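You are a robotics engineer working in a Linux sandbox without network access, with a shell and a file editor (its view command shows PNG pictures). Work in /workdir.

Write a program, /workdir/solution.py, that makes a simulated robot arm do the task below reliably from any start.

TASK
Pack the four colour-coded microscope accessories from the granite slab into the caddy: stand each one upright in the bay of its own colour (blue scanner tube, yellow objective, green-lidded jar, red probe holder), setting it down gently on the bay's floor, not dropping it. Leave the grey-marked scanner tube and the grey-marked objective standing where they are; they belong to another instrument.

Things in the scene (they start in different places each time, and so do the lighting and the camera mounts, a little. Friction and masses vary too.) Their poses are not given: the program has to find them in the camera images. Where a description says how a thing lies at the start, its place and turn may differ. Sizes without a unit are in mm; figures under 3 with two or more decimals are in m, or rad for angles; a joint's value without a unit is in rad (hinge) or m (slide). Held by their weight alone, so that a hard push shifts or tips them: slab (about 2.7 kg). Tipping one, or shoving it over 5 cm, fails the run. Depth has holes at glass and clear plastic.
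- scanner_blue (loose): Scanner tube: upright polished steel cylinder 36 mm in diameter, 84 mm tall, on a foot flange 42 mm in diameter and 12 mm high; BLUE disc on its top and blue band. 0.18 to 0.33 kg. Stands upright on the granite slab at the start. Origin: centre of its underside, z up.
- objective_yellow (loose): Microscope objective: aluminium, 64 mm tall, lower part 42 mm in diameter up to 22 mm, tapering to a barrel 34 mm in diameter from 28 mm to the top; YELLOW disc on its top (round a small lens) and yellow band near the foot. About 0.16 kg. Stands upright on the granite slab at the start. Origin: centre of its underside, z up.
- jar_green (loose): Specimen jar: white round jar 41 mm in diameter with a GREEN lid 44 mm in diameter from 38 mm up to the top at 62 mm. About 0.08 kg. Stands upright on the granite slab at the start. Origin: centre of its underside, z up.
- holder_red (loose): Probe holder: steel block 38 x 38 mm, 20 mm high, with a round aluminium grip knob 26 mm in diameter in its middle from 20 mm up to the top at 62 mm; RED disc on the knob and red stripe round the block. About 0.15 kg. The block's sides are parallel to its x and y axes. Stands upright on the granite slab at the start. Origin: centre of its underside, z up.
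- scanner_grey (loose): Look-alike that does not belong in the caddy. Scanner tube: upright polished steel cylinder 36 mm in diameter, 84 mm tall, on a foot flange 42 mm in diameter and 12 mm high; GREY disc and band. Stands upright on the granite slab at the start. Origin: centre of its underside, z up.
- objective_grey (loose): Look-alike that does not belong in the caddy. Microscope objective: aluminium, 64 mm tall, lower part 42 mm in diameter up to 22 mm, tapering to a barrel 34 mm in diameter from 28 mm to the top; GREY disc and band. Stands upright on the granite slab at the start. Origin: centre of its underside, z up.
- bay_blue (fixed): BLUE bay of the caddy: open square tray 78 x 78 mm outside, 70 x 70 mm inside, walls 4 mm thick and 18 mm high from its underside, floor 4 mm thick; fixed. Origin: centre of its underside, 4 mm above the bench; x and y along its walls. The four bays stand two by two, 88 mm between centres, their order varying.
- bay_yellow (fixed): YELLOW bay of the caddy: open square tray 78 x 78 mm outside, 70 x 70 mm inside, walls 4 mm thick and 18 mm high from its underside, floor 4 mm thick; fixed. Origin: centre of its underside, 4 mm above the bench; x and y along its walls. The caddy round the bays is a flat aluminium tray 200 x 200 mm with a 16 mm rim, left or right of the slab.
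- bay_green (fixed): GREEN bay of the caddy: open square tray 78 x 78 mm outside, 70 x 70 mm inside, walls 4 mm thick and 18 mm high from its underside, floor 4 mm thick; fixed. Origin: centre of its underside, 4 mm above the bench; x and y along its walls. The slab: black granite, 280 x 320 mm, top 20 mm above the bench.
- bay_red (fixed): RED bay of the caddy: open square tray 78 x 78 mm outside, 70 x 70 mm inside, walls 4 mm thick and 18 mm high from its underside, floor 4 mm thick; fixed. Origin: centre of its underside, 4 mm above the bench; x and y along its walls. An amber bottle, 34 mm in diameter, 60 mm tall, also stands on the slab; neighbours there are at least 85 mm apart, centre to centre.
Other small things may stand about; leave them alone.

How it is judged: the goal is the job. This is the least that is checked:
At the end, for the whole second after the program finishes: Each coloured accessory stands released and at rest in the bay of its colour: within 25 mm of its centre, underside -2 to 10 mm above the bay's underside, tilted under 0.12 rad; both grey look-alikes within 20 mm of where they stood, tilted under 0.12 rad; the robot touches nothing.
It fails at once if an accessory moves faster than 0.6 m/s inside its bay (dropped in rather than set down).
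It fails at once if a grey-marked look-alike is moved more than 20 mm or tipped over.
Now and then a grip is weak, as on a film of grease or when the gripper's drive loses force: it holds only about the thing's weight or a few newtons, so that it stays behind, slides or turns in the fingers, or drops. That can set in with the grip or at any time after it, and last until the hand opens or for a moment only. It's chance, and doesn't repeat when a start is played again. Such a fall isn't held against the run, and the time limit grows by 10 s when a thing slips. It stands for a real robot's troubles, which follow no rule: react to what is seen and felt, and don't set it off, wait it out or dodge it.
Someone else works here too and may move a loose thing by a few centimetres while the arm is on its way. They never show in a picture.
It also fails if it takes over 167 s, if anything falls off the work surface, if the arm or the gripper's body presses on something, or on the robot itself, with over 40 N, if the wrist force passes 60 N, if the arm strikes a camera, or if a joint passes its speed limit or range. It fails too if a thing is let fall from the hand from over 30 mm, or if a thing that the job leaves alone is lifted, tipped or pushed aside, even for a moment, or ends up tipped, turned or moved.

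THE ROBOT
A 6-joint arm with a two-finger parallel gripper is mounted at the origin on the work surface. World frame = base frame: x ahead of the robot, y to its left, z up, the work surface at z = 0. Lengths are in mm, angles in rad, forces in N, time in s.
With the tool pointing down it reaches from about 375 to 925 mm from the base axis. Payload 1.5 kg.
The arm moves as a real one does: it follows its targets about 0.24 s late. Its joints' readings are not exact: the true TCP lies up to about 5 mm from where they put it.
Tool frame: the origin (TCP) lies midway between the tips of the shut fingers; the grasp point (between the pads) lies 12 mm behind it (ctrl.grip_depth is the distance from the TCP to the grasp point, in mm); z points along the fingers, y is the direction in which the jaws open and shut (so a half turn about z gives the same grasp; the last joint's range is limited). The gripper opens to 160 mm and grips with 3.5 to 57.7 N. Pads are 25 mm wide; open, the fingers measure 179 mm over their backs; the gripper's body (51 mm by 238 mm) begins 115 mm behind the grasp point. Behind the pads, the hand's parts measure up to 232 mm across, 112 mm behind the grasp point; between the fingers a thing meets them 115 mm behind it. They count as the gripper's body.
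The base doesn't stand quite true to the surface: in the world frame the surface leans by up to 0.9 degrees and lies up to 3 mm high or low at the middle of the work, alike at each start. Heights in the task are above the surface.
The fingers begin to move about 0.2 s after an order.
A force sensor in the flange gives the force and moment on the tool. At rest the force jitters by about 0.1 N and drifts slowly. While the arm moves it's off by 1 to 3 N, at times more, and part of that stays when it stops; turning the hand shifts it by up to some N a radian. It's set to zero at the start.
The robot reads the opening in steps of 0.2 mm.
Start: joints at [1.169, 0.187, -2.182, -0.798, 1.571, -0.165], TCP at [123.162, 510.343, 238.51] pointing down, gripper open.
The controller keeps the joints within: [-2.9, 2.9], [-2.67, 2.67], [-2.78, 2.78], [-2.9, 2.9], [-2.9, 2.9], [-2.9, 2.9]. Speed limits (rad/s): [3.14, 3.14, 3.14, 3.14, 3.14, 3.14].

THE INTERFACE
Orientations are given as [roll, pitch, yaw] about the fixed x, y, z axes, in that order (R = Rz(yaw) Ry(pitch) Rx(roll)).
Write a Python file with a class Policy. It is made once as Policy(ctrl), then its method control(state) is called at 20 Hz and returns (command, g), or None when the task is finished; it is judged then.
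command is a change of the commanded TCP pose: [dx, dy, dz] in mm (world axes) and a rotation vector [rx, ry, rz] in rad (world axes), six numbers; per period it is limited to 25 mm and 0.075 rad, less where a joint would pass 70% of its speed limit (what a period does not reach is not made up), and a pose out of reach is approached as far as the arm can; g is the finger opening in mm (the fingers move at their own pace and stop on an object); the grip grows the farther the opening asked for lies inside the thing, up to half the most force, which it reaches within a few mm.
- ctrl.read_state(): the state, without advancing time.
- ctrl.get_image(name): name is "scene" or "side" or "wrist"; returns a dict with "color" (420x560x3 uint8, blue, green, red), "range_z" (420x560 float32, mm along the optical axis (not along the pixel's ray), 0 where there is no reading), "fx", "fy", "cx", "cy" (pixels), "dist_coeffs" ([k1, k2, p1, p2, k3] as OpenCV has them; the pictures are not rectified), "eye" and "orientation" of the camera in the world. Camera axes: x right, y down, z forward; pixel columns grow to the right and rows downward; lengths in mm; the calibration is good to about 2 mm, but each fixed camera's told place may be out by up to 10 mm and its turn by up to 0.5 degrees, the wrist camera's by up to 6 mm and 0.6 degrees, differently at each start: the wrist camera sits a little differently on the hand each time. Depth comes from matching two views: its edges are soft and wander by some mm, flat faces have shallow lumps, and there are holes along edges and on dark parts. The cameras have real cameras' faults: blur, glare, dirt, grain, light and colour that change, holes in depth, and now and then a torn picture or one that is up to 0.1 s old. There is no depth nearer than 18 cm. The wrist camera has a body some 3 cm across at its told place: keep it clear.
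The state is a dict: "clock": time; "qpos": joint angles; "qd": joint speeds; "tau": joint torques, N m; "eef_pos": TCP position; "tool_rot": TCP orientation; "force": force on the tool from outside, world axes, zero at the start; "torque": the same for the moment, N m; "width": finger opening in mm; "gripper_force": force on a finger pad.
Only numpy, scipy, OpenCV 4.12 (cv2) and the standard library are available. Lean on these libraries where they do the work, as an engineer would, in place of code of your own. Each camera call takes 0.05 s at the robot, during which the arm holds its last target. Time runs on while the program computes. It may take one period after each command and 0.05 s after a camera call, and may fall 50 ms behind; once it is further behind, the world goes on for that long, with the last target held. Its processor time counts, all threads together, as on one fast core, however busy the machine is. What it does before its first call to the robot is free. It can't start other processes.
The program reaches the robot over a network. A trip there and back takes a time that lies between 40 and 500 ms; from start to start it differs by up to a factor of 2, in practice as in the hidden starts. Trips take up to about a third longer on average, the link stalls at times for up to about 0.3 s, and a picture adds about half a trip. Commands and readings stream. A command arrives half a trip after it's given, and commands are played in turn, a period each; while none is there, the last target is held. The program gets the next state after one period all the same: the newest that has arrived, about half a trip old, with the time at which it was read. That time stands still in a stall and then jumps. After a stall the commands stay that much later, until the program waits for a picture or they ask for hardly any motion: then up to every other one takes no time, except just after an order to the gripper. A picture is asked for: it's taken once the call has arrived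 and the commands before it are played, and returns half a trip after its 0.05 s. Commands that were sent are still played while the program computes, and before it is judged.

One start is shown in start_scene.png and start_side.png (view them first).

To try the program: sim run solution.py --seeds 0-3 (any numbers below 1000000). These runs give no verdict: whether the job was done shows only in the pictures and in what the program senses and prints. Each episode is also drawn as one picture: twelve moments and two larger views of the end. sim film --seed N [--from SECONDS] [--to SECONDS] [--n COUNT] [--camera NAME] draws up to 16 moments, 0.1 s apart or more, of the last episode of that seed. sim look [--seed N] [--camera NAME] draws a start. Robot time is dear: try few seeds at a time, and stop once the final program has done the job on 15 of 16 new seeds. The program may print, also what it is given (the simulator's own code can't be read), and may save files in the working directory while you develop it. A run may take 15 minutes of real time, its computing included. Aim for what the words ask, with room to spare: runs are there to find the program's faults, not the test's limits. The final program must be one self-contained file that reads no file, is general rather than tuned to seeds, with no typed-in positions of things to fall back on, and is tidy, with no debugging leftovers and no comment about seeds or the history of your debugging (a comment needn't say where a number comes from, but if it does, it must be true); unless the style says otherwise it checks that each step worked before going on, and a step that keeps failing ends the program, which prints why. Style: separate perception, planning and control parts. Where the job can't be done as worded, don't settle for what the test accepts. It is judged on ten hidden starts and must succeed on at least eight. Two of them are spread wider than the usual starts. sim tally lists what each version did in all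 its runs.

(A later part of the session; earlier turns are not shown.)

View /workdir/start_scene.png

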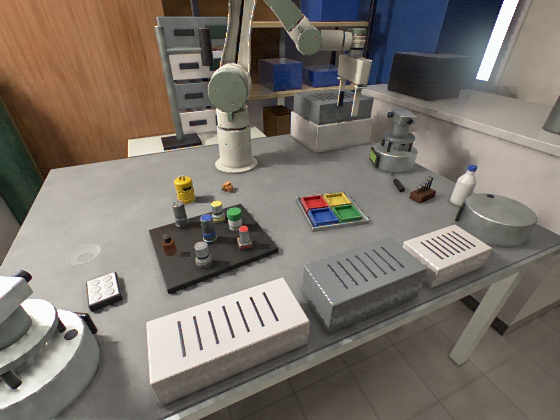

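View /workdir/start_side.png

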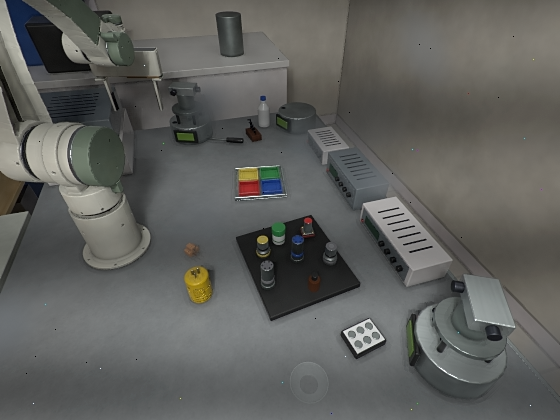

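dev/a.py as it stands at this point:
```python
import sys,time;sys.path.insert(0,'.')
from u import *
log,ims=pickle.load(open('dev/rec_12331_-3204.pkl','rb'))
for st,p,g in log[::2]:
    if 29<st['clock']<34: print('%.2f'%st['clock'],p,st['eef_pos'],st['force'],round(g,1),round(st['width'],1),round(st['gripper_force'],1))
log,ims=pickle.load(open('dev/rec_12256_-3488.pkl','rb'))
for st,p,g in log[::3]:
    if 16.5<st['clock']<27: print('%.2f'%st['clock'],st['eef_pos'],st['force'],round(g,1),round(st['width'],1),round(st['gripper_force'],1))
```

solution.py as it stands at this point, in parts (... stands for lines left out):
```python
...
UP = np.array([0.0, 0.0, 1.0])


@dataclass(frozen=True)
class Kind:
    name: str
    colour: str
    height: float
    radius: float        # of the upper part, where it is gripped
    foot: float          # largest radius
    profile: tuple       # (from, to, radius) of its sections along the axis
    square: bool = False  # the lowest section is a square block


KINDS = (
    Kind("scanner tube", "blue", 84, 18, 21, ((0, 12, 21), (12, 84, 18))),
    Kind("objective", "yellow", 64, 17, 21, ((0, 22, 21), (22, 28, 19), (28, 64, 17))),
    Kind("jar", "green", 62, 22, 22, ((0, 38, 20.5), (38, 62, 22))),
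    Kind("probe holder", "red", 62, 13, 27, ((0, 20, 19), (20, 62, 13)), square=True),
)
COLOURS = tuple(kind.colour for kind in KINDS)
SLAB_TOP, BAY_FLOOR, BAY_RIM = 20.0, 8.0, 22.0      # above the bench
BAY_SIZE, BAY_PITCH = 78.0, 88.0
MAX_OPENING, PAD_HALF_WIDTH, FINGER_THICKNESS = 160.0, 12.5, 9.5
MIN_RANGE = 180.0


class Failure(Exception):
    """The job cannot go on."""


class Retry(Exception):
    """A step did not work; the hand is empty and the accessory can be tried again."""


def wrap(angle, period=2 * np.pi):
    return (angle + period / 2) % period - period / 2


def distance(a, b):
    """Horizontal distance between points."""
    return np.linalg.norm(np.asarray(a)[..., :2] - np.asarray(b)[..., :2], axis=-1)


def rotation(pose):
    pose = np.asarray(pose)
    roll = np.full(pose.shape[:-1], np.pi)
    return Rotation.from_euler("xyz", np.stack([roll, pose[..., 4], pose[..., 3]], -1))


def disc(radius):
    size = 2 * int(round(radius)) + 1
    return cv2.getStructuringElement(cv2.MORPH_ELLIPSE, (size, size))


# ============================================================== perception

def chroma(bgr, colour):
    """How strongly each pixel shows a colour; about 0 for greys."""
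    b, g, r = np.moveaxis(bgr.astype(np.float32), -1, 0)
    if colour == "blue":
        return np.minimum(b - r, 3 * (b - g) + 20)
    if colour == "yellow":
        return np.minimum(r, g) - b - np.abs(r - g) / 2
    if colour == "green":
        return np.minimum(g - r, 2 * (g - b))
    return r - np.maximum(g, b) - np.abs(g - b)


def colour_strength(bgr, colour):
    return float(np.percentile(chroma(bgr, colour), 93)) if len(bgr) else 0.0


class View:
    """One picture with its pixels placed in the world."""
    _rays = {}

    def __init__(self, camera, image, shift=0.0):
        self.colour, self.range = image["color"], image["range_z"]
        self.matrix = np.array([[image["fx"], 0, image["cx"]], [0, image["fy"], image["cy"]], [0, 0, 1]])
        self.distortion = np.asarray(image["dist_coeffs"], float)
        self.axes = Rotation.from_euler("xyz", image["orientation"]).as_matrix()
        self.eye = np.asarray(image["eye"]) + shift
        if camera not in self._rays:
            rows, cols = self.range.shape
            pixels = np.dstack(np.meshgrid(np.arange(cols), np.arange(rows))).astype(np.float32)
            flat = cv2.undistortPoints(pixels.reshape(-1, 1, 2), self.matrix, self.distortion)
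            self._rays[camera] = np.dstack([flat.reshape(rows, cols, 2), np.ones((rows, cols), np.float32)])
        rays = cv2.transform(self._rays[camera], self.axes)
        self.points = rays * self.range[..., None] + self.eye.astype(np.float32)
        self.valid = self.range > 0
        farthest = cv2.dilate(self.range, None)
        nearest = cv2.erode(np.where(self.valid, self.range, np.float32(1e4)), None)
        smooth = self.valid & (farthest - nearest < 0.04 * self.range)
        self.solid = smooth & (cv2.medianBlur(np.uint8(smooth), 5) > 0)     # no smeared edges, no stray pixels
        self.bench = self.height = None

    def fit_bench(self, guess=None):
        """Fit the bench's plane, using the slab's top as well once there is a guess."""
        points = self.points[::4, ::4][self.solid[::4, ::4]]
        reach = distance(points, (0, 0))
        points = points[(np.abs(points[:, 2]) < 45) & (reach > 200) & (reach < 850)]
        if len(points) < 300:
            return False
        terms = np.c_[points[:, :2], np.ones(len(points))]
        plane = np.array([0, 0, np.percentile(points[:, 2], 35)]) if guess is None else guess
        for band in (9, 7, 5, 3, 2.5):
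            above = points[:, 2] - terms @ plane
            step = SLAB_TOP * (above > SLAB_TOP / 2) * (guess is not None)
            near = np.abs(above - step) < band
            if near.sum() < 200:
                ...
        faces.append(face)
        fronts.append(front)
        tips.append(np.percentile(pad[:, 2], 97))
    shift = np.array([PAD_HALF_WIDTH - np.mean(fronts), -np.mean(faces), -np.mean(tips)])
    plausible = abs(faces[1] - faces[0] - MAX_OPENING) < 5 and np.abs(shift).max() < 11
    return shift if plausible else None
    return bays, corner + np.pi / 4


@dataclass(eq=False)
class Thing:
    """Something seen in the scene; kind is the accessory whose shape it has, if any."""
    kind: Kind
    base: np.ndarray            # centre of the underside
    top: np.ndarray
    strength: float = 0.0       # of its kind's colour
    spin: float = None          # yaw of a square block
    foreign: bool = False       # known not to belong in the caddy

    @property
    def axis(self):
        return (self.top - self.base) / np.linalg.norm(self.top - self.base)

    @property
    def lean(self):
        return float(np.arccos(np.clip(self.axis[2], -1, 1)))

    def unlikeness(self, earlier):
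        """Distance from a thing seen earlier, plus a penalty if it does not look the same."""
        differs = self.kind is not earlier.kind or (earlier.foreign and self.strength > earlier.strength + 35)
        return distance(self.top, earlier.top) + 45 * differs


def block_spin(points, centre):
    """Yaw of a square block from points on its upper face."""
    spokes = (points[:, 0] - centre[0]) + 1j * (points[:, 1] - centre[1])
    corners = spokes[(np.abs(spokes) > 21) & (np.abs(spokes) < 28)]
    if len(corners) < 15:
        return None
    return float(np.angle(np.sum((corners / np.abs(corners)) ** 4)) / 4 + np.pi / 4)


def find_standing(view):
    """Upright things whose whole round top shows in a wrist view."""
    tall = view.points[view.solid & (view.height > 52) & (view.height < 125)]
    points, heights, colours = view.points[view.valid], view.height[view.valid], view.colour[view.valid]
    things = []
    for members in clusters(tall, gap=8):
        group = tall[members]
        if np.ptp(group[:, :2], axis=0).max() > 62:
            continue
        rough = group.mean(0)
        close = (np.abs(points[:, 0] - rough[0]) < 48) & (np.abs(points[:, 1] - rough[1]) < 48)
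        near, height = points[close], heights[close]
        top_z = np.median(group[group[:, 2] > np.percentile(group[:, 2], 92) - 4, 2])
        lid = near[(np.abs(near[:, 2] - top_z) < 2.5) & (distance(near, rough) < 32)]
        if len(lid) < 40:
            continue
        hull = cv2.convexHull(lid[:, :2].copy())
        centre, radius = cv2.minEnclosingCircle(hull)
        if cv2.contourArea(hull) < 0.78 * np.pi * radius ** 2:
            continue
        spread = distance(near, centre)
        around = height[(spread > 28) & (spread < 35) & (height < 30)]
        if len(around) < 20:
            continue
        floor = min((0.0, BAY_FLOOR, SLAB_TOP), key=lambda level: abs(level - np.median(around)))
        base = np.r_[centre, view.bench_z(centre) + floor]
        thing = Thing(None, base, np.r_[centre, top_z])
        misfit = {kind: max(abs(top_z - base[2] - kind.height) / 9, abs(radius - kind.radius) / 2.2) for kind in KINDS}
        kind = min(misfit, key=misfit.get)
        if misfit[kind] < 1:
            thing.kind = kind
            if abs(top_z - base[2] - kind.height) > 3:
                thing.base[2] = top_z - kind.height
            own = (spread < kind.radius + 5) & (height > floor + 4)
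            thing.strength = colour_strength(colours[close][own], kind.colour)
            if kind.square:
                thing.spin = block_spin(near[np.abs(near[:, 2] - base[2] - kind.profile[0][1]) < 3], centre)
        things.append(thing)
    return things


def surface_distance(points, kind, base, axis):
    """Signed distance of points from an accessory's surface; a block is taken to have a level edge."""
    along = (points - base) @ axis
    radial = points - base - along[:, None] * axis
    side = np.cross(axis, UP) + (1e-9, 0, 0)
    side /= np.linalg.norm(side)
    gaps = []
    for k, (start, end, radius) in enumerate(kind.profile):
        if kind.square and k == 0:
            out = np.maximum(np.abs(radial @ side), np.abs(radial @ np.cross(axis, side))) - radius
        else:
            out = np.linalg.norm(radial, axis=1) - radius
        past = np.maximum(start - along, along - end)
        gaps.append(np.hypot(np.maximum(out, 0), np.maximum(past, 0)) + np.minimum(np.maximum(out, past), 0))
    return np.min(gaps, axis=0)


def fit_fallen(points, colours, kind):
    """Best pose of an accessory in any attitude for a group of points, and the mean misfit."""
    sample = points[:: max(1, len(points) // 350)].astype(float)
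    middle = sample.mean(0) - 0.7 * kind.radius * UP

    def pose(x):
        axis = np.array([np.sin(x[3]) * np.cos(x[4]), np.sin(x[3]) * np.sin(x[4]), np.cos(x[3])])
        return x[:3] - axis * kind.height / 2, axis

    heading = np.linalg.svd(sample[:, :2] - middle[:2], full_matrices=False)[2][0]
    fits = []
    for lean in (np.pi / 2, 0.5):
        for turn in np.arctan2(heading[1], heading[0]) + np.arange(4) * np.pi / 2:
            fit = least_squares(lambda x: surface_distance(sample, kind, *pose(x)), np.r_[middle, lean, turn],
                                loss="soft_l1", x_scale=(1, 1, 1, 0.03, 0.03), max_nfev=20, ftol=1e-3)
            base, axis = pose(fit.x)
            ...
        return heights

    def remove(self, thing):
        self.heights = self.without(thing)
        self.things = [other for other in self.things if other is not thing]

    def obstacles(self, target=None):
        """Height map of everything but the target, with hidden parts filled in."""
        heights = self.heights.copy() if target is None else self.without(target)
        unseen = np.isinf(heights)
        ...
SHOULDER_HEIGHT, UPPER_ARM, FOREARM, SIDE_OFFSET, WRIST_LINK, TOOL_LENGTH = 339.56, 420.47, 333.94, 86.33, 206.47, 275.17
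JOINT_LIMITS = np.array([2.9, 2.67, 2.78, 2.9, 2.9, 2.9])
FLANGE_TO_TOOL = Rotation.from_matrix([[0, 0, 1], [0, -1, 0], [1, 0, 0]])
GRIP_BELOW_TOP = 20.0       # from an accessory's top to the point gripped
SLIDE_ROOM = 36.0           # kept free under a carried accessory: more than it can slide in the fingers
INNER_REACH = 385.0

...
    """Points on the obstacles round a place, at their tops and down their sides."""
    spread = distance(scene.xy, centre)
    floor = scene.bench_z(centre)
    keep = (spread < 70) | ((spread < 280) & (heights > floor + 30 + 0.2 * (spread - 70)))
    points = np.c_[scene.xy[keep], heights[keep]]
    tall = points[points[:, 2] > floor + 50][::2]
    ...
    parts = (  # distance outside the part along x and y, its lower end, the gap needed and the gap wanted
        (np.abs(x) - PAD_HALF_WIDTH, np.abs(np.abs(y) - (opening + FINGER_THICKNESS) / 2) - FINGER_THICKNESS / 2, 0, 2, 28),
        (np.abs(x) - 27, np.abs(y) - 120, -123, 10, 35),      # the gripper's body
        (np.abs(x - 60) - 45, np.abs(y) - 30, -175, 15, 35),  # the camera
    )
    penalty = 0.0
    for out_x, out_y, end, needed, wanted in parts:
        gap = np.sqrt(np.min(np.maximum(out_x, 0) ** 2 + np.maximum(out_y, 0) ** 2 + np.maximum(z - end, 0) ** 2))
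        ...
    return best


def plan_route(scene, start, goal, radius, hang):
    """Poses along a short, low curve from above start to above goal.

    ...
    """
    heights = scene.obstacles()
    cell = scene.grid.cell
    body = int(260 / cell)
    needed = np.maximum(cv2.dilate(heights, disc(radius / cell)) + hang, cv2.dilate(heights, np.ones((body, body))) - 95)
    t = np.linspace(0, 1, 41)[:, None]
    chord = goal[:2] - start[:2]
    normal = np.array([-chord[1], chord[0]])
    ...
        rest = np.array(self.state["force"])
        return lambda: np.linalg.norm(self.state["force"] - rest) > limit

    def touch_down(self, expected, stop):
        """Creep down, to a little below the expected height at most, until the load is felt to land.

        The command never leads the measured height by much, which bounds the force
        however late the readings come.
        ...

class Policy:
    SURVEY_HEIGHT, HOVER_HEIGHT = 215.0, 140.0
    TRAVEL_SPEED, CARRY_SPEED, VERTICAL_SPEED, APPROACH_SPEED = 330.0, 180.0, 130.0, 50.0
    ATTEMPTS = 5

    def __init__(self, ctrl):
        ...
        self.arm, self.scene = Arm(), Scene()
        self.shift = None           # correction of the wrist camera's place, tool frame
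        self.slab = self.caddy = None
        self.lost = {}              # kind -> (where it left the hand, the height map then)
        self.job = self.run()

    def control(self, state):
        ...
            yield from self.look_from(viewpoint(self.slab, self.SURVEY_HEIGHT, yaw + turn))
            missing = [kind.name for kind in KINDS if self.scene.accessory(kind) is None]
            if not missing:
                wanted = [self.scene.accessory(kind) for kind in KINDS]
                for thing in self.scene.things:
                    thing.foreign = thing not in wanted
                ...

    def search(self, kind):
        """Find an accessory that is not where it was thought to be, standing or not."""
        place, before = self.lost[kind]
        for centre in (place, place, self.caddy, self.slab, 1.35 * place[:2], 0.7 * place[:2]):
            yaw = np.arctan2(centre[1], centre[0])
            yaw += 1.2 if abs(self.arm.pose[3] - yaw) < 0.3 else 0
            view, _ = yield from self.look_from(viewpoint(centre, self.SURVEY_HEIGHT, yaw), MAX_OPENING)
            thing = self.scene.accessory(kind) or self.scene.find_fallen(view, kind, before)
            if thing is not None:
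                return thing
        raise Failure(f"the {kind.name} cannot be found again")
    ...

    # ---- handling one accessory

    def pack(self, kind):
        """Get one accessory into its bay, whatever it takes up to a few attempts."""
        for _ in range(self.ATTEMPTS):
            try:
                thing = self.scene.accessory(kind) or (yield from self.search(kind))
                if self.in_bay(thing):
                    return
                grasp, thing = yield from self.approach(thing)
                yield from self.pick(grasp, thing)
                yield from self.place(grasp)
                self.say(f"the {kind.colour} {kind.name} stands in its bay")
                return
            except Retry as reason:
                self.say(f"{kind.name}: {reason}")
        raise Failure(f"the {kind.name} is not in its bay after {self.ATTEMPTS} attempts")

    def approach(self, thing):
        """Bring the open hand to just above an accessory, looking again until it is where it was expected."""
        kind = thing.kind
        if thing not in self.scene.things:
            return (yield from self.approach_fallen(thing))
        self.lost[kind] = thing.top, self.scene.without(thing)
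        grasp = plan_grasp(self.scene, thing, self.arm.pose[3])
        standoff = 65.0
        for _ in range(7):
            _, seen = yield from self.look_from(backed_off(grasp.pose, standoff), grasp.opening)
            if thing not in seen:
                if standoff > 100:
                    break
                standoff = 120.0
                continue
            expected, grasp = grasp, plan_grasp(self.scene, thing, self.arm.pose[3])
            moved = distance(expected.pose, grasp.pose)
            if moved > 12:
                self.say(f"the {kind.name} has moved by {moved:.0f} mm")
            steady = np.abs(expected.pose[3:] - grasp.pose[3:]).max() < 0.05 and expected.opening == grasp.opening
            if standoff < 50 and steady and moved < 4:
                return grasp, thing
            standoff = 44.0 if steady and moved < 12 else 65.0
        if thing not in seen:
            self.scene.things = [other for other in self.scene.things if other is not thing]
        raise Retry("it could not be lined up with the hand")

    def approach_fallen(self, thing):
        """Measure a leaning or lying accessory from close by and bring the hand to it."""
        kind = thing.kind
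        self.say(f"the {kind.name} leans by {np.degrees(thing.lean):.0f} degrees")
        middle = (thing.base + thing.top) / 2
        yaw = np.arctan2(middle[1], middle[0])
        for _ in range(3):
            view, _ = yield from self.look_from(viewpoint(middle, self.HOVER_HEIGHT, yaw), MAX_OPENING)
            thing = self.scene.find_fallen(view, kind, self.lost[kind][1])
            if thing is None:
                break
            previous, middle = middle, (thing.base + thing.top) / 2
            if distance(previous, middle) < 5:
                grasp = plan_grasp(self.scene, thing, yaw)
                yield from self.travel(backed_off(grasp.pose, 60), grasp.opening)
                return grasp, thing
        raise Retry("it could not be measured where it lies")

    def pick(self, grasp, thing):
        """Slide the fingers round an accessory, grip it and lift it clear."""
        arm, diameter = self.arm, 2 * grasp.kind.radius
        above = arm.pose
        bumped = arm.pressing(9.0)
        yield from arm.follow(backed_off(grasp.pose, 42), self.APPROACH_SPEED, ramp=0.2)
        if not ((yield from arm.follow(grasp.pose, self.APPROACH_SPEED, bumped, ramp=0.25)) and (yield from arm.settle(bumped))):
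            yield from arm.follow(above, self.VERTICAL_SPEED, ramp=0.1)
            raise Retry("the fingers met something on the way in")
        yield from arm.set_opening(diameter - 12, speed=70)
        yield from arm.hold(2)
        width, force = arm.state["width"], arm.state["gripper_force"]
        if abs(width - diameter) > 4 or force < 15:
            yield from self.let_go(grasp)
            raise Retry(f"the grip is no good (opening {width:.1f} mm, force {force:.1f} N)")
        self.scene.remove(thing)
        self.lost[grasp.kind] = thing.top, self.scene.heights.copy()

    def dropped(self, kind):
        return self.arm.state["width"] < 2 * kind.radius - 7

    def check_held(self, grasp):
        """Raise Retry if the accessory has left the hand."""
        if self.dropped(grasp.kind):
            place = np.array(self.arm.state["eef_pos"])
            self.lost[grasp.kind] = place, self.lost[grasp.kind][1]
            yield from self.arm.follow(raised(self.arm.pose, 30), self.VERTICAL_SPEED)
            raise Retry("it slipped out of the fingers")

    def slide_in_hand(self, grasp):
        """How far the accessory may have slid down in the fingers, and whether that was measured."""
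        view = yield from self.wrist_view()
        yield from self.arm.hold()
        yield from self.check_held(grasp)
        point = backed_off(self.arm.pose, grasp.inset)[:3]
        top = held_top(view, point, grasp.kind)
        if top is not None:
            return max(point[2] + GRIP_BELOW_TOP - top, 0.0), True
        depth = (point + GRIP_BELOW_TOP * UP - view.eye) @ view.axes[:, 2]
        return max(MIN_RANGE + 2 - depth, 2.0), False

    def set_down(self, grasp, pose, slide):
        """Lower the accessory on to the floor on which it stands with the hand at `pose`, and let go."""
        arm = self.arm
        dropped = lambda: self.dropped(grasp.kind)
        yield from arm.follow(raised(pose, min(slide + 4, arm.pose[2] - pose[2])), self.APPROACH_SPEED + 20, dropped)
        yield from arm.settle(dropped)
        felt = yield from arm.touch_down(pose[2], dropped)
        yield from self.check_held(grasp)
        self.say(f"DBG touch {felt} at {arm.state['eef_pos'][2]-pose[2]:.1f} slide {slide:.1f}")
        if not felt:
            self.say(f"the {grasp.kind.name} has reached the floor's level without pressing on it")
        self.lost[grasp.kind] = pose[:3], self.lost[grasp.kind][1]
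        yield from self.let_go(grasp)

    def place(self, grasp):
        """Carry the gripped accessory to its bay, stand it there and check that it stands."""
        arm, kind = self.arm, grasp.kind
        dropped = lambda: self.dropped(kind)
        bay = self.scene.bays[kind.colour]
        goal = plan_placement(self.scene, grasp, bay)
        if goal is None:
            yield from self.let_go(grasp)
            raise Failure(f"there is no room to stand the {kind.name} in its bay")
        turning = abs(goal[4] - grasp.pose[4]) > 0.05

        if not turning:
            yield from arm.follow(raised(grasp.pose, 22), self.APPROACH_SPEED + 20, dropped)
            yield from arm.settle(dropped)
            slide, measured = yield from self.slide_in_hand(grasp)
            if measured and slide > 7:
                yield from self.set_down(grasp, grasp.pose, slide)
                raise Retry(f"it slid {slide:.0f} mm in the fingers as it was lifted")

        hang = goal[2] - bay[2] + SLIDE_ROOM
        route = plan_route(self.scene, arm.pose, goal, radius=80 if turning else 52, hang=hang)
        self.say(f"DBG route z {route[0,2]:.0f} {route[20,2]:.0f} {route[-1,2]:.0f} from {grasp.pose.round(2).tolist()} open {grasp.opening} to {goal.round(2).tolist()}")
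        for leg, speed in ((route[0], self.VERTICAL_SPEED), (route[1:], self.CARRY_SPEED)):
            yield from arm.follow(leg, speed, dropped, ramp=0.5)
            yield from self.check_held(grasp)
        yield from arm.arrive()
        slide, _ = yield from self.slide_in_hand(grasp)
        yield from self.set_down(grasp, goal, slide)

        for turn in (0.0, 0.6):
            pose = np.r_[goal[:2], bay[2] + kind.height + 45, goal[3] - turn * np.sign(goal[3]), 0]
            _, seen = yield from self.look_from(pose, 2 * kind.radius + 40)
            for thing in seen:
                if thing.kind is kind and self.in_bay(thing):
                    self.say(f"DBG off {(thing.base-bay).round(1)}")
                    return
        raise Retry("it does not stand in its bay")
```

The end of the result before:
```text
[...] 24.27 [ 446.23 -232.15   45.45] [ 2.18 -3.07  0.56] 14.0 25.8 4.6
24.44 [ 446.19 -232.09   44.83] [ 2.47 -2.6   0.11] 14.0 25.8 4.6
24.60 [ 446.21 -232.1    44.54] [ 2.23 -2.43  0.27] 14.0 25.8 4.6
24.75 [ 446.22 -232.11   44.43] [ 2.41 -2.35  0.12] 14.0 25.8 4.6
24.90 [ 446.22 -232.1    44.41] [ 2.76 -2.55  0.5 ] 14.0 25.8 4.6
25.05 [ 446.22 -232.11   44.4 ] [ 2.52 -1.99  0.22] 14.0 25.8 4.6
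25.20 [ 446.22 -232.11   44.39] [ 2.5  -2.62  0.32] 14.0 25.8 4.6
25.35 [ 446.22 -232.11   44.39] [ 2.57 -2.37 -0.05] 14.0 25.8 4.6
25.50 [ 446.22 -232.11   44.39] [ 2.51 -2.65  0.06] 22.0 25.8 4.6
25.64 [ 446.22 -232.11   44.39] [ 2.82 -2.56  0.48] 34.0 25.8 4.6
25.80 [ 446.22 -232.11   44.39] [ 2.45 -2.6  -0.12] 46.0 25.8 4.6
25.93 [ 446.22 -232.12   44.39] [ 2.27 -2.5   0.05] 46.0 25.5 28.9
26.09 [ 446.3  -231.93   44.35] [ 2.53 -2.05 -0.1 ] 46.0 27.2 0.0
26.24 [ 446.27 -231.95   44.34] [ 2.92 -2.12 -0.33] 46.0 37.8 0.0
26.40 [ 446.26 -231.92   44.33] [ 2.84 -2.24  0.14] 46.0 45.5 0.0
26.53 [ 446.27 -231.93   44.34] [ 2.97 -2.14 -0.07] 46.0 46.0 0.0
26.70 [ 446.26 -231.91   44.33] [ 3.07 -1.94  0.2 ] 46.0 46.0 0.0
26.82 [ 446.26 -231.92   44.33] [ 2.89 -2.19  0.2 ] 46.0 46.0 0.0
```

```bash
cd /workdir; python3 - <<'E'
s=open('solution.py').read()
def rep(a,b):
    global s
    assert s.count(a)==1,a
    s=s.replace(a,b)
def between(a,b,new):
    global s
    i=s.index(a);j=s.index(b,i) if b else len(s)
    s=s[:i]+new+s[j:]
rep("MIN_RANGE = 180.0\n","PAD_SETBACK = 4.0       # from the fingertip back to where the depth picture shows the pad's face to end\nMIN_RANGE = 180.0       # of the depth pictures\n")
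rep("-np.mean(tips)])","-PAD_SETBACK - np.mean(tips)])")
rep("GRIP_BELOW_TOP = 20.0       # from an accessory's top to the point gripped\n","GRIP_BELOW_TOP = 20.0       # from a standing accessory's top to the point gripped\nMAX_TILT = 0.95\n")
rep("(spread < 280)","(spread < 380)")
rep('''  # the camera
''','''  # the camera
        (np.abs(x) - 55, np.abs(y) - 55, -210, 15, 35),       # the wrist
''')
between("@dataclass\nclass Grasp","def plan_route",'''@dataclass
class Grasp:
    """A way to hold an accessory, and how the hand is to be held to put it down again."""
    kind: Kind
    pose: np.ndarray
    opening: float
    inset: float            # from the TCP back to the point gripped
    rest_height: float      # of that point above the floor when the accessory is put down
    rest_tilt: float        # of the hand then
    stands: bool            # whether the accessory then stands or lies
    spin: float             # a square block's yaw relative to the hand's, if known

    @property
    def turns_over(self):
        return abs(self.rest_tilt - self.pose[4]) > 0.05

    def pose_for(self, spot, yaw):
        """The hand's pose when the accessory rests on a spot."""
        return backed_off(np.r_[spot + self.rest_height * UP, yaw, self.rest_tilt], -self.inset)


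def reachable(pose):
    return joints([pose, backed_off(pose, 60), raised(pose, 60)])[1].all()


def grasp_options(thing, yaw_now, stands):
    """Yields (cost, distance below the top, inset, yaw, tilt, tilt for putting down)."""
    kind, lean = thing.kind, thing.lean
    if lean < 0.1:
        for turn in np.arange(-18, 18) * np.pi / 18:
            for tilt in (0.0, 0.2, -0.2):
                yield abs(turn) + 3 * (turn != 0) + 250 * tilt ** 2, GRIP_BELOW_TOP, 12.0, yaw_now + turn, tilt, tilt
        return
    heading = np.arctan2(thing.axis[1], thing.axis[0])
    swing = lean if stands else lean - np.pi / 2        # shared by the hand between picking up and putting down
    upper = kind.height - kind.profile[-1][0]
    for below in np.arange(GRIP_BELOW_TOP if stands else 10.0, max(upper - 12, GRIP_BELOW_TOP + 1), 12):
        for tilt in swing / 2 + np.arange(-2, 3) * 0.08:
            if max(abs(tilt), abs(tilt - swing)) > MAX_TILT:
                continue
            for half_turns in range(-2, 3):
                yaw, sign = heading + half_turns * np.pi, (-1) ** half_turns
                for inset in (8.0, 5.0, 2.0):
                    cost = abs(yaw - yaw_now) + 50 * (tilt - swing / 2) ** 2 - 1.5 * inset + 0.05 * abs(below - kind.height / 2)
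                    yield cost, below, inset, yaw, sign * tilt, sign * (tilt - swing)


def plan_grasp(scene, thing, yaw_now, stands=True):
    """The reachable grasp with most room round the hand, or None.

    With `stands` the grasp lets the thing be stood up, otherwise only laid down elsewhere.
    """
    kind = thing.kind
    points = obstacle_points(scene, scene.obstacles(thing), thing.top - GRIP_BELOW_TOP * thing.axis)
    best, least = None, np.inf
    for cost, below, inset, yaw, tilt, rest_tilt in sorted(grasp_options(thing, yaw_now, stands)):
        if cost >= least:
            break
        pose = backed_off(np.r_[thing.top - below * thing.axis, yaw, tilt], -inset)
        if not reachable(pose):
            continue
        for slack, price in ((30, 0), (20, 3), (12, 6)):
            opening = 2 * kind.radius + slack
            total = cost + price + crowding(pose, opening, points)
            if total < least:
                spin = 0.0 if thing.lean >= 0.1 else None if thing.spin is None else thing.spin - yaw
                rest_height = kind.height - below if stands else kind.profile[0][2]
                best, least = Grasp(kind, pose, opening, inset, rest_height, rest_tilt, stands, spin), total
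    return best


def plan_placement(scene, grasp, bay):
    """The hand's pose for standing the accessory in its bay, a square block parallel to the walls, or None."""
    points = obstacle_points(scene, scene.obstacles(), bay)
    yaw_now = grasp.pose[3]
    if grasp.kind.square and grasp.spin is not None:
        turns = wrap(scene.caddy_yaw - grasp.spin - yaw_now, np.pi / 2) + np.arange(-3, 4) * np.pi / 2
    else:
        turns = np.arange(-14, 15) * np.pi / 12
    best, least = None, np.inf
    for turn in sorted(turns, key=abs):
        pose = grasp.pose_for(bay, yaw_now + turn)
        if 2 * abs(turn) < least and reachable(pose):
            cost = 2 * abs(turn) + crowding(pose, 2 * grasp.kind.radius + 20, points)
            if cost < least:
                best, least = pose, cost
    return best


def plan_lay_down(scene, grasp):
    """The hand's pose for laying the accessory on a clear, flat place, across the arm's reach, or None."""
    heights = scene.obstacles()
    patch = disc(55 / scene.grid.cell)
    reach = distance(scene.xy, (0, 0))
    flat = (cv2.dilate(heights, patch) - cv2.erode(heights, patch) < 9) & (reach > 430) & (reach < 700)
    flat &= heights < scene.bench_z(grasp.pose) + SLAB_TOP + 8
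    spots = np.c_[scene.xy[flat], cv2.medianBlur(heights, 5)[flat]][::10]
    for spot in spots[np.argsort(distance(spots, grasp.pose))][:20]:
        across = np.arctan2(spot[1], spot[0]) + np.array([-np.pi / 2, np.pi / 2])
        pose = grasp.pose_for(spot, min(across, key=lambda yaw: abs(yaw - grasp.pose[3])))
        if reachable(pose) and np.isfinite(crowding(pose, 2 * grasp.kind.radius + 20, obstacle_points(scene, heights, spot))):
            return pose
    return None


''')
rep('''    body = int(260 / cell)
    needed = np.maximum(cv2.dilate(heights, disc(radius / cell)) + hang, cv2.dilate(heights, np.ones((body, body))) - 95)
''','''    span, headroom = (260, 95) if max(abs(start[4]), abs(goal[4])) < 0.3 else (460, -5)   # of the hand's upper parts
    body = np.ones((int(span / cell),) * 2, np.uint8)
    needed = np.maximum(cv2.dilate(heights, disc(radius / cell)) + hang, cv2.dilate(heights, body) - headroom)
''')
rep('''    def touch_down(self, expected, stop):
        """Creep down, to a little below the expected height at most, until the load is felt to land.
''','''    def touch_down(self, expected, stop):
        """Creep down until the load is felt to land, or to a little below the expected height.
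''')
between("    def pack(self, kind):",None,'''    def pack(self, kind):
        """Get one accessory into its bay, within a few attempts."""
        for _ in range(self.ATTEMPTS):
            try:
                thing = self.scene.accessory(kind) or (yield from self.search(kind))
                if not self.in_bay(thing):
                    approach = self.approach_standing if thing in self.scene.things else self.approach_fallen
                    grasp, thing = yield from approach(thing)
                    yield from self.pick(grasp, thing)
                    yield from self.deliver(grasp)
                self.say(f"the {kind.colour} {kind.name} stands in its bay")
                return
            except Retry as reason:
                self.say(f"{kind.name}: {reason}")
        raise Failure(f"the {kind.name} is not in its bay after {self.ATTEMPTS} attempts")

    def approach_standing(self, thing):
        """Bring the open hand to just above an accessory, looking again until it is where it was expected."""
        kind = thing.kind
        self.last_place[kind], self.background[kind] = thing.top, self.scene.without(thing)
        grasp = plan_grasp(self.scene, thing, self.arm.pose[3])
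        far, near, close = 120.0, 65.0, 44.0
        standoff = near
        for _ in range(7):
            if grasp is None:
                yield from self.look_from(viewpoint(thing.top, self.HOVER_HEIGHT, self.arm.pose[3]), MAX_OPENING)
                raise Retry("there is no room to grip it")
            _, seen = yield from self.look_from(backed_off(grasp.pose, standoff), grasp.opening)
            if thing not in seen:
                if standoff == far:
                    self.scene.forget(thing)
                    raise Retry("it no longer stands where it stood")
                standoff = far
                continue
            expected, grasp = grasp, plan_grasp(self.scene, thing, self.arm.pose[3])
            if grasp is None:
                continue
            moved = distance(expected.pose, grasp.pose)
            steady = np.abs(expected.pose[3:] - grasp.pose[3:]).max() < 0.05 and moved < 12
            if moved >= 12:
                self.say(f"the {kind.name} has moved by {moved:.0f} mm")
            if standoff == close and steady and moved < 4:
                return grasp, thing
            standoff = close if steady else near
        raise Retry("it could not be lined up with the hand")

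    def approach_fallen(self, thing):
        """Measure a leaning or lying accessory from close by, once it is still, and bring the hand to it."""
        kind = thing.kind
        self.say(f"the {kind.name} leans by {np.degrees(thing.lean):.0f} degrees")
        middle = (thing.base + thing.top) / 2
        pose = viewpoint(middle, self.HOVER_HEIGHT, np.arctan2(middle[1], middle[0]))
        for _ in range(6):
            view, _ = yield from self.look_from(pose, MAX_OPENING)
            thing = self.scene.find_fallen(view, kind, self.background[kind])
            if thing is None:
                break
            previous, middle = middle, (thing.base + thing.top) / 2
            self.last_place[kind] = middle
            if distance(previous, middle) < 4:
                grasp = plan_grasp(self.scene, thing, pose[3]) or plan_grasp(self.scene, thing, pose[3], stands=False)
                if grasp is None:
                    raise Retry("there is no room to grip it")
                yield from self.travel(backed_off(grasp.pose, 50), grasp.opening)
                return grasp, thing
            pose = viewpoint(middle, self.HOVER_HEIGHT, pose[3])
        raise Retry("it could not be measured where it lies")

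    def pick(self, grasp, thing):
        """Slide the fingers round an accessory and grip it."""
        arm, diameter = self.arm, 2 * grasp.kind.radius
        above, bumped = arm.pose, arm.pressing(9.0)
        if arm.opening != grasp.opening:
            yield from arm.set_opening(grasp.opening)
        path = [backed_off(grasp.pose, 42), grasp.pose]
        if not ((yield from arm.follow(path, self.APPROACH_SPEED, bumped)) and (yield from arm.settle(bumped))):
            yield from arm.follow(above, self.VERTICAL_SPEED, ramp=0.1)
            raise Retry("the fingers met something on the way in")
        yield from arm.set_opening(diameter - 12, speed=70)
        yield from arm.hold(2)
        if abs(arm.state["width"] - diameter) > 5 or self.weak():
            reason = f"the grip is no good (opening {arm.state['width']:.1f} mm, force {arm.state['gripper_force']:.1f} N)"
            yield from self.let_go(grasp)
            raise Retry(reason)
        self.scene.remove(thing)
        self.last_place[grasp.kind], self.background[grasp.kind] = thing.top, self.scene.heights.copy()

    def weak(self):
        return self.arm.state["gripper_force"] < 15

    def dropped(self, grasp):
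        return self.arm.state["width"] < 2 * grasp.kind.radius - 8

    def check_held(self, grasp):
        """Raise Retry if the accessory has left the hand."""
        if self.dropped(grasp):
            self.last_place[grasp.kind] = np.array(self.arm.state["eef_pos"])
            yield from self.arm.follow(raised(self.arm.pose, 30), self.VERTICAL_SPEED)
            raise Retry("it slipped out of the fingers")

    def slide_in_hand(self, grasp):
        """The least and the most by which the upright accessory may have slid down in the fingers."""
        view = yield from self.wrist_view()
        yield from self.arm.hold()
        yield from self.check_held(grasp)
        point = backed_off(self.arm.pose, grasp.inset)[:3]
        expected = point + (grasp.kind.height - grasp.rest_height) * UP
        top = held_top(view, point, grasp.kind)
        if top is not None:
            return (max(expected[2] - top, 0.0),) * 2
        return 0.0, float(np.clip(MIN_RANGE + 2 - (expected - view.eye) @ view.axes[:, 2], 3, 10))

    def set_down(self, grasp, pose, slide):
        """Lower the accessory on to the floor on which it rests with the hand at `pose`, and let go."""
        arm = self.arm
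        dropped, bumped = lambda: self.dropped(grasp), arm.pressing(9.0)
        stop = lambda: dropped() or bumped()
        least, most = slide
        start = raised(pose, min(most + (7 if grasp.turns_over else 4), arm.pose[2] - pose[2]))
        if not ((yield from arm.follow(start, self.LOWERING_SPEED, stop)) and (yield from arm.settle(stop))):
            yield from self.check_held(grasp)
            yield from arm.follow(raised(arm.pose, arm.state["eef_pos"][2] + 6 - arm.pose[2]), self.VERTICAL_SPEED, ramp=0.1)
            yield from arm.settle(dropped)
        felt = yield from arm.touch_down(pose[2] + least, dropped)
        yield from self.check_held(grasp)
        self.say(f"DBG touch {felt} at {arm.state['eef_pos'][2]-pose[2]:.1f} slide {least:.1f} {most:.1f}")
        if not felt:
            self.say(f"the {grasp.kind.name} has reached the floor's level without pressing on it")
        self.last_place[grasp.kind] = pose[:3]
        yield from self.let_go(grasp)

    def trial_lift(self, grasp):
        """Lift a standing accessory a little; put it back if it does not come along firmly."""
        yield from self.arm.follow(raised(grasp.pose, 18), self.LOWERING_SPEED, self.weak)
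        yield from self.arm.settle()
        slide = yield from self.slide_in_hand(grasp)
        if slide[0] > 7 or self.weak():
            yield from self.set_down(grasp, grasp.pose, slide)
            raise Retry(f"the grip was weak as it was lifted (it slid {slide[0]:.0f} mm)")

    def carry(self, grasp, goal, floor):
        """Take the accessory to above the pose at which it will rest on a floor."""
        arm = self.arm
        swings = grasp.turns_over or not grasp.stands
        route = plan_route(self.scene, arm.pose, goal, radius=85 if swings else 52, hang=goal[2] - floor + SLIDE_ROOM)
        self.say(f"DBG route z {route[0,2]:.0f} {route[20,2]:.0f} {route[-1,2]:.0f} from {grasp.pose.round(2).tolist()} open {grasp.opening} to {goal.round(2).tolist()}")
        for leg, speed in ((route[0], self.VERTICAL_SPEED), (route[1:], self.CARRY_SPEED)):
            yield from arm.follow(leg, speed, lambda: self.dropped(grasp), ramp=0.5)
            yield from self.check_held(grasp)
        yield from arm.arrive()

    def deliver(self, grasp):
        """Stand the gripped accessory in its bay and check that it stands there."""
        kind = grasp.kind
        bay = self.scene.bays[kind.colour]
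        goal = plan_placement(self.scene, grasp, bay) if grasp.stands else plan_lay_down(self.scene, grasp)
        if goal is None:
            yield from self.let_go(grasp)
            raise Retry("there is no room to put it down")
        if not grasp.stands:
            yield from self.carry(grasp, goal, goal[2] - grasp.rest_height)
            yield from self.set_down(grasp, goal, (0.0, 8.0))
            raise Retry("laid down where there is room to stand it up")
        if not grasp.turns_over:
            yield from self.trial_lift(grasp)
        yield from self.carry(grasp, goal, bay[2])
        yield from self.set_down(grasp, goal, (yield from self.slide_in_hand(grasp)))

        for rise in (40, 90):
            pose = viewpoint(bay, bay[2] + kind.height + rise, goal[3])
            _, seen = yield from self.look_from(pose, 2 * kind.radius + 40)
            for thing in seen:
                if thing.kind is kind and self.in_bay(thing):
                    self.say(f"DBG off {(thing.base-bay).round(1)}")
                    return
        raise Retry("it does not stand in its bay")
''')
rep('''        self.lost = {}              # kind -> (where it left the hand, the height map then)
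''','''        self.last_place = {}        # kind -> where it was last known to be
        self.background = {}        # kind -> the height map without it, to find it again by
''')
rep("        place, before = self.lost[kind]\n","        place = self.last_place[kind]\n")
rep("find_fallen(view, kind, before)\n            if thing is not None","find_fallen(view, kind, self.background[kind])\n            if thing is not None")
rep('''        self.heights = self.without(thing)
        self.things = [other''','''        self.heights = self.without(thing)
        self.forget(thing)

    def forget(self, thing):
        self.things = [other''')
rep("VERTICAL_SPEED, APPROACH_SPEED = 330.0, 180.0, 130.0, 50.0\n    ATTEMPTS = 5","VERTICAL_SPEED = 330.0, 180.0, 130.0\n    LOWERING_SPEED, APPROACH_SPEED = 70.0, 50.0\n    ATTEMPTS = 6")
rep("                wanted = [self","                self.say('DBG ' + str([(t.kind and t.kind.colour, round(t.strength)) for t in self.scene.things]))\n                wanted = [self")
open('solution.py','w').write(s)
s=open('dev/drop.py').read().replace('.place(','.deliver(').replace('def place','def deliver')
open('dev/drop.py','w').write(s)
E
cat > dev/coarse.py <<'E'

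class Policy:
    def __init__(s,c): s.c=c
    def control(s,st):
        ims=[s.c.get_image(n) for n in('scene','side','wrist')]
        vs=[View(n,i) for n,i in zip(('scene','side'),ims)];ok=[v.fit_bench() for v in vs]
        slab,caddy=locate_work(vs);w=View('wrist',ims[2])
        sh=camera_shift((w.points[w.valid]-st['eef_pos'])@Rotation.from_euler('xyz',st['tool_rot']).as_matrix())
        print(ok,slab,caddy,[locate_work([v]) for v in vs],sh)
        g=Grid((150,-650),(800,650),3.);o=vs[1].rectify(g,16)[0]
        for p in(slab,caddy): cv2.drawMarker(o,tuple(int(k) for k in g.index(p))[::-1],(255,0,255),0,20,2)
        cv2.imwrite('/workdir/dev/c_%d.png'%(ims[0]['eye'][0]*100),o)
E
cat solution.py dev/coarse.py > dev/try2.py; sim run dev/try2.py --seeds 10-29 | grep True; python3 - <<'E'
import cv2,glob,numpy as np
T=[cv2.imread(f) for f in sorted(glob.glob('/workdir/dev/c_*.png'))];T+=[T[0]*0]*(20-len(T))
cv2.imwrite('/workdir/dev/o.png',np.vstack([np.hstack(T[i:i+4]) for i in range(0,20,4)]))
E
```

View /workdir/dev/o.png

```text
    [True, True] [547. 129.] [ 535. -249.] [(array([565., 129.]), array([ 535., -249.])), (array([541., 129.]), array([ 535., -243.]))] [ 3.24578877  3.17833015 -3.16613912]
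    [True, True] [595. 123.] [ 595. -267.] [(array([589., 123.]), array([ 589., -273.])), (array([601., 123.]), array([ 601., -267.]))] [ 3.85074351 -2.57317665 -2.08321065]
    [True, True] [ 577. -153.] [571. 285.] [(array([ 589., -147.]), array([577., 285.])), (array([ 559., -153.]), array([565., 285.]))] [-1.84426134  0.07255458  3.66333453]
    [True, True] [ 493. -231.] [505. 189.] [(array([ 499., -225.]), array([505., 195.])), (array([ 493., -237.]), array([505., 189.]))] [-2.52879501 -3.77153397  2.05699628]
    [True, True] [ 553. -213.] [553. 183.] [(array([ 565., -207.]), array([553., 189.])), (array([ 547., -219.]), array([553., 183.]))] [ 2.3103434  -1.81934325  0.95928463]
    [True, True] [493. 189.] [ 487. -219.] [(array([505., 195.]), array([ 487., -219.])), (array([481., 177.]), array([ 487., -219.]))] [0.21585238 4.91172788 3.41616471]
    [True, True] [ 439. -219.] [439. 207.] [(array([ 439., -207.]), array([433., 213.])), (array([ 439., -231.]), array([439., 201.]))] [3.58178676 0.16458735 3.00781522]
    [True, True] [529. 159.] [ 511. -201.] [(array([541., 165.]), array([ 517., -201.])), (array([523., 159.]), array([ 511., -201.]))] [-3.31893259  0.4999651   2.5185787 ]
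    [True, True] [ 517. -327.] [493.  99.] [(array([ 535., -327.]), array([493.,  99.])), (array([ 505., -321.]), array([493.,  99.]))] [ 3.50407158 -1.47566463  4.26666301]
    [True, True] [ 481. -201.] [487. 219.] [(array([ 487., -195.]), array([475., 219.])), (array([ 481., -207.]), array([493., 219.]))] [ 1.03645841  2.49914442 -0.54892362]
    [True, True] [ 547. -249.] [541. 171.] [(array([ 559., -243.]), array([541., 171.])), (array([ 541., -261.]), array([541., 171.]))] [ 0.23384767 -0.609304    2.24056088]
    [True, True] [583. 153.] [ 583. -225.] [(array([595., 171.]), array([ 583., -231.])), (array([571., 135.]), array([ 583., -225.]))] [-1.82171074 -1.01773484  1.08775921]
    [True, True] [ 487. -159.] [487. 231.] [(array([ 493., -147.]), array([487., 231.])), (array([ 481., -171.]), array([487., 231.]))] [ 1.79392455 -1.36780808 -2.4837387 ]
    [True, True] [571.  87.] [ 571. -291.] [(array([583.,  93.]), array([ 571., -285.])), (array([559.,  81.]), array([ 571., -291.]))] [ 1.5098309  -1.21991419  5.0898306 ]
    [True, True] [ 475. -177.] [463. 243.] [(array([ 481., -171.]), array([463., 243.])), (array([ 469., -195.]), array([463., 237.]))] [-4.49583018  4.15749674 -2.50893861]
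    [True, True] [595. 165.] [ 589. -213.] [(array([601., 165.]), array([ 589., -213.])), (array([589., 159.]), array([ 589., -207.]))] [2.23328152 3.30857208 0.81675293]
    [True, True] [499. 237.] [ 499. -129.] [(array([511., 243.]), array([ 499., -123.])), (array([487., 231.]), array([ 499., -129.]))] [4.95361187 0.87503079 1.65885939]
    [True, True] [ 481. -153.] [475. 237.] [(array([ 493., -147.]), array([481., 237.])), (array([ 469., -171.]), array([475., 237.]))] [-3.4007073  -4.34378581 -3.05128189]
    [True, True] [565. 123.] [ 541. -279.] [(array([577., 129.]), array([ 541., -279.])), (array([547., 117.]), array([ 547., -279.]))] [-2.99900957  1.88436244 -2.46518418]
    [True, True] [541. 177.] [ 535. -225.] [(array([559., 183.]), array([ 541., -237.])), (array([523., 177.]), array([ 517., -219.]))] [ 3.20813892 -0.97771423  3.31312586]
```

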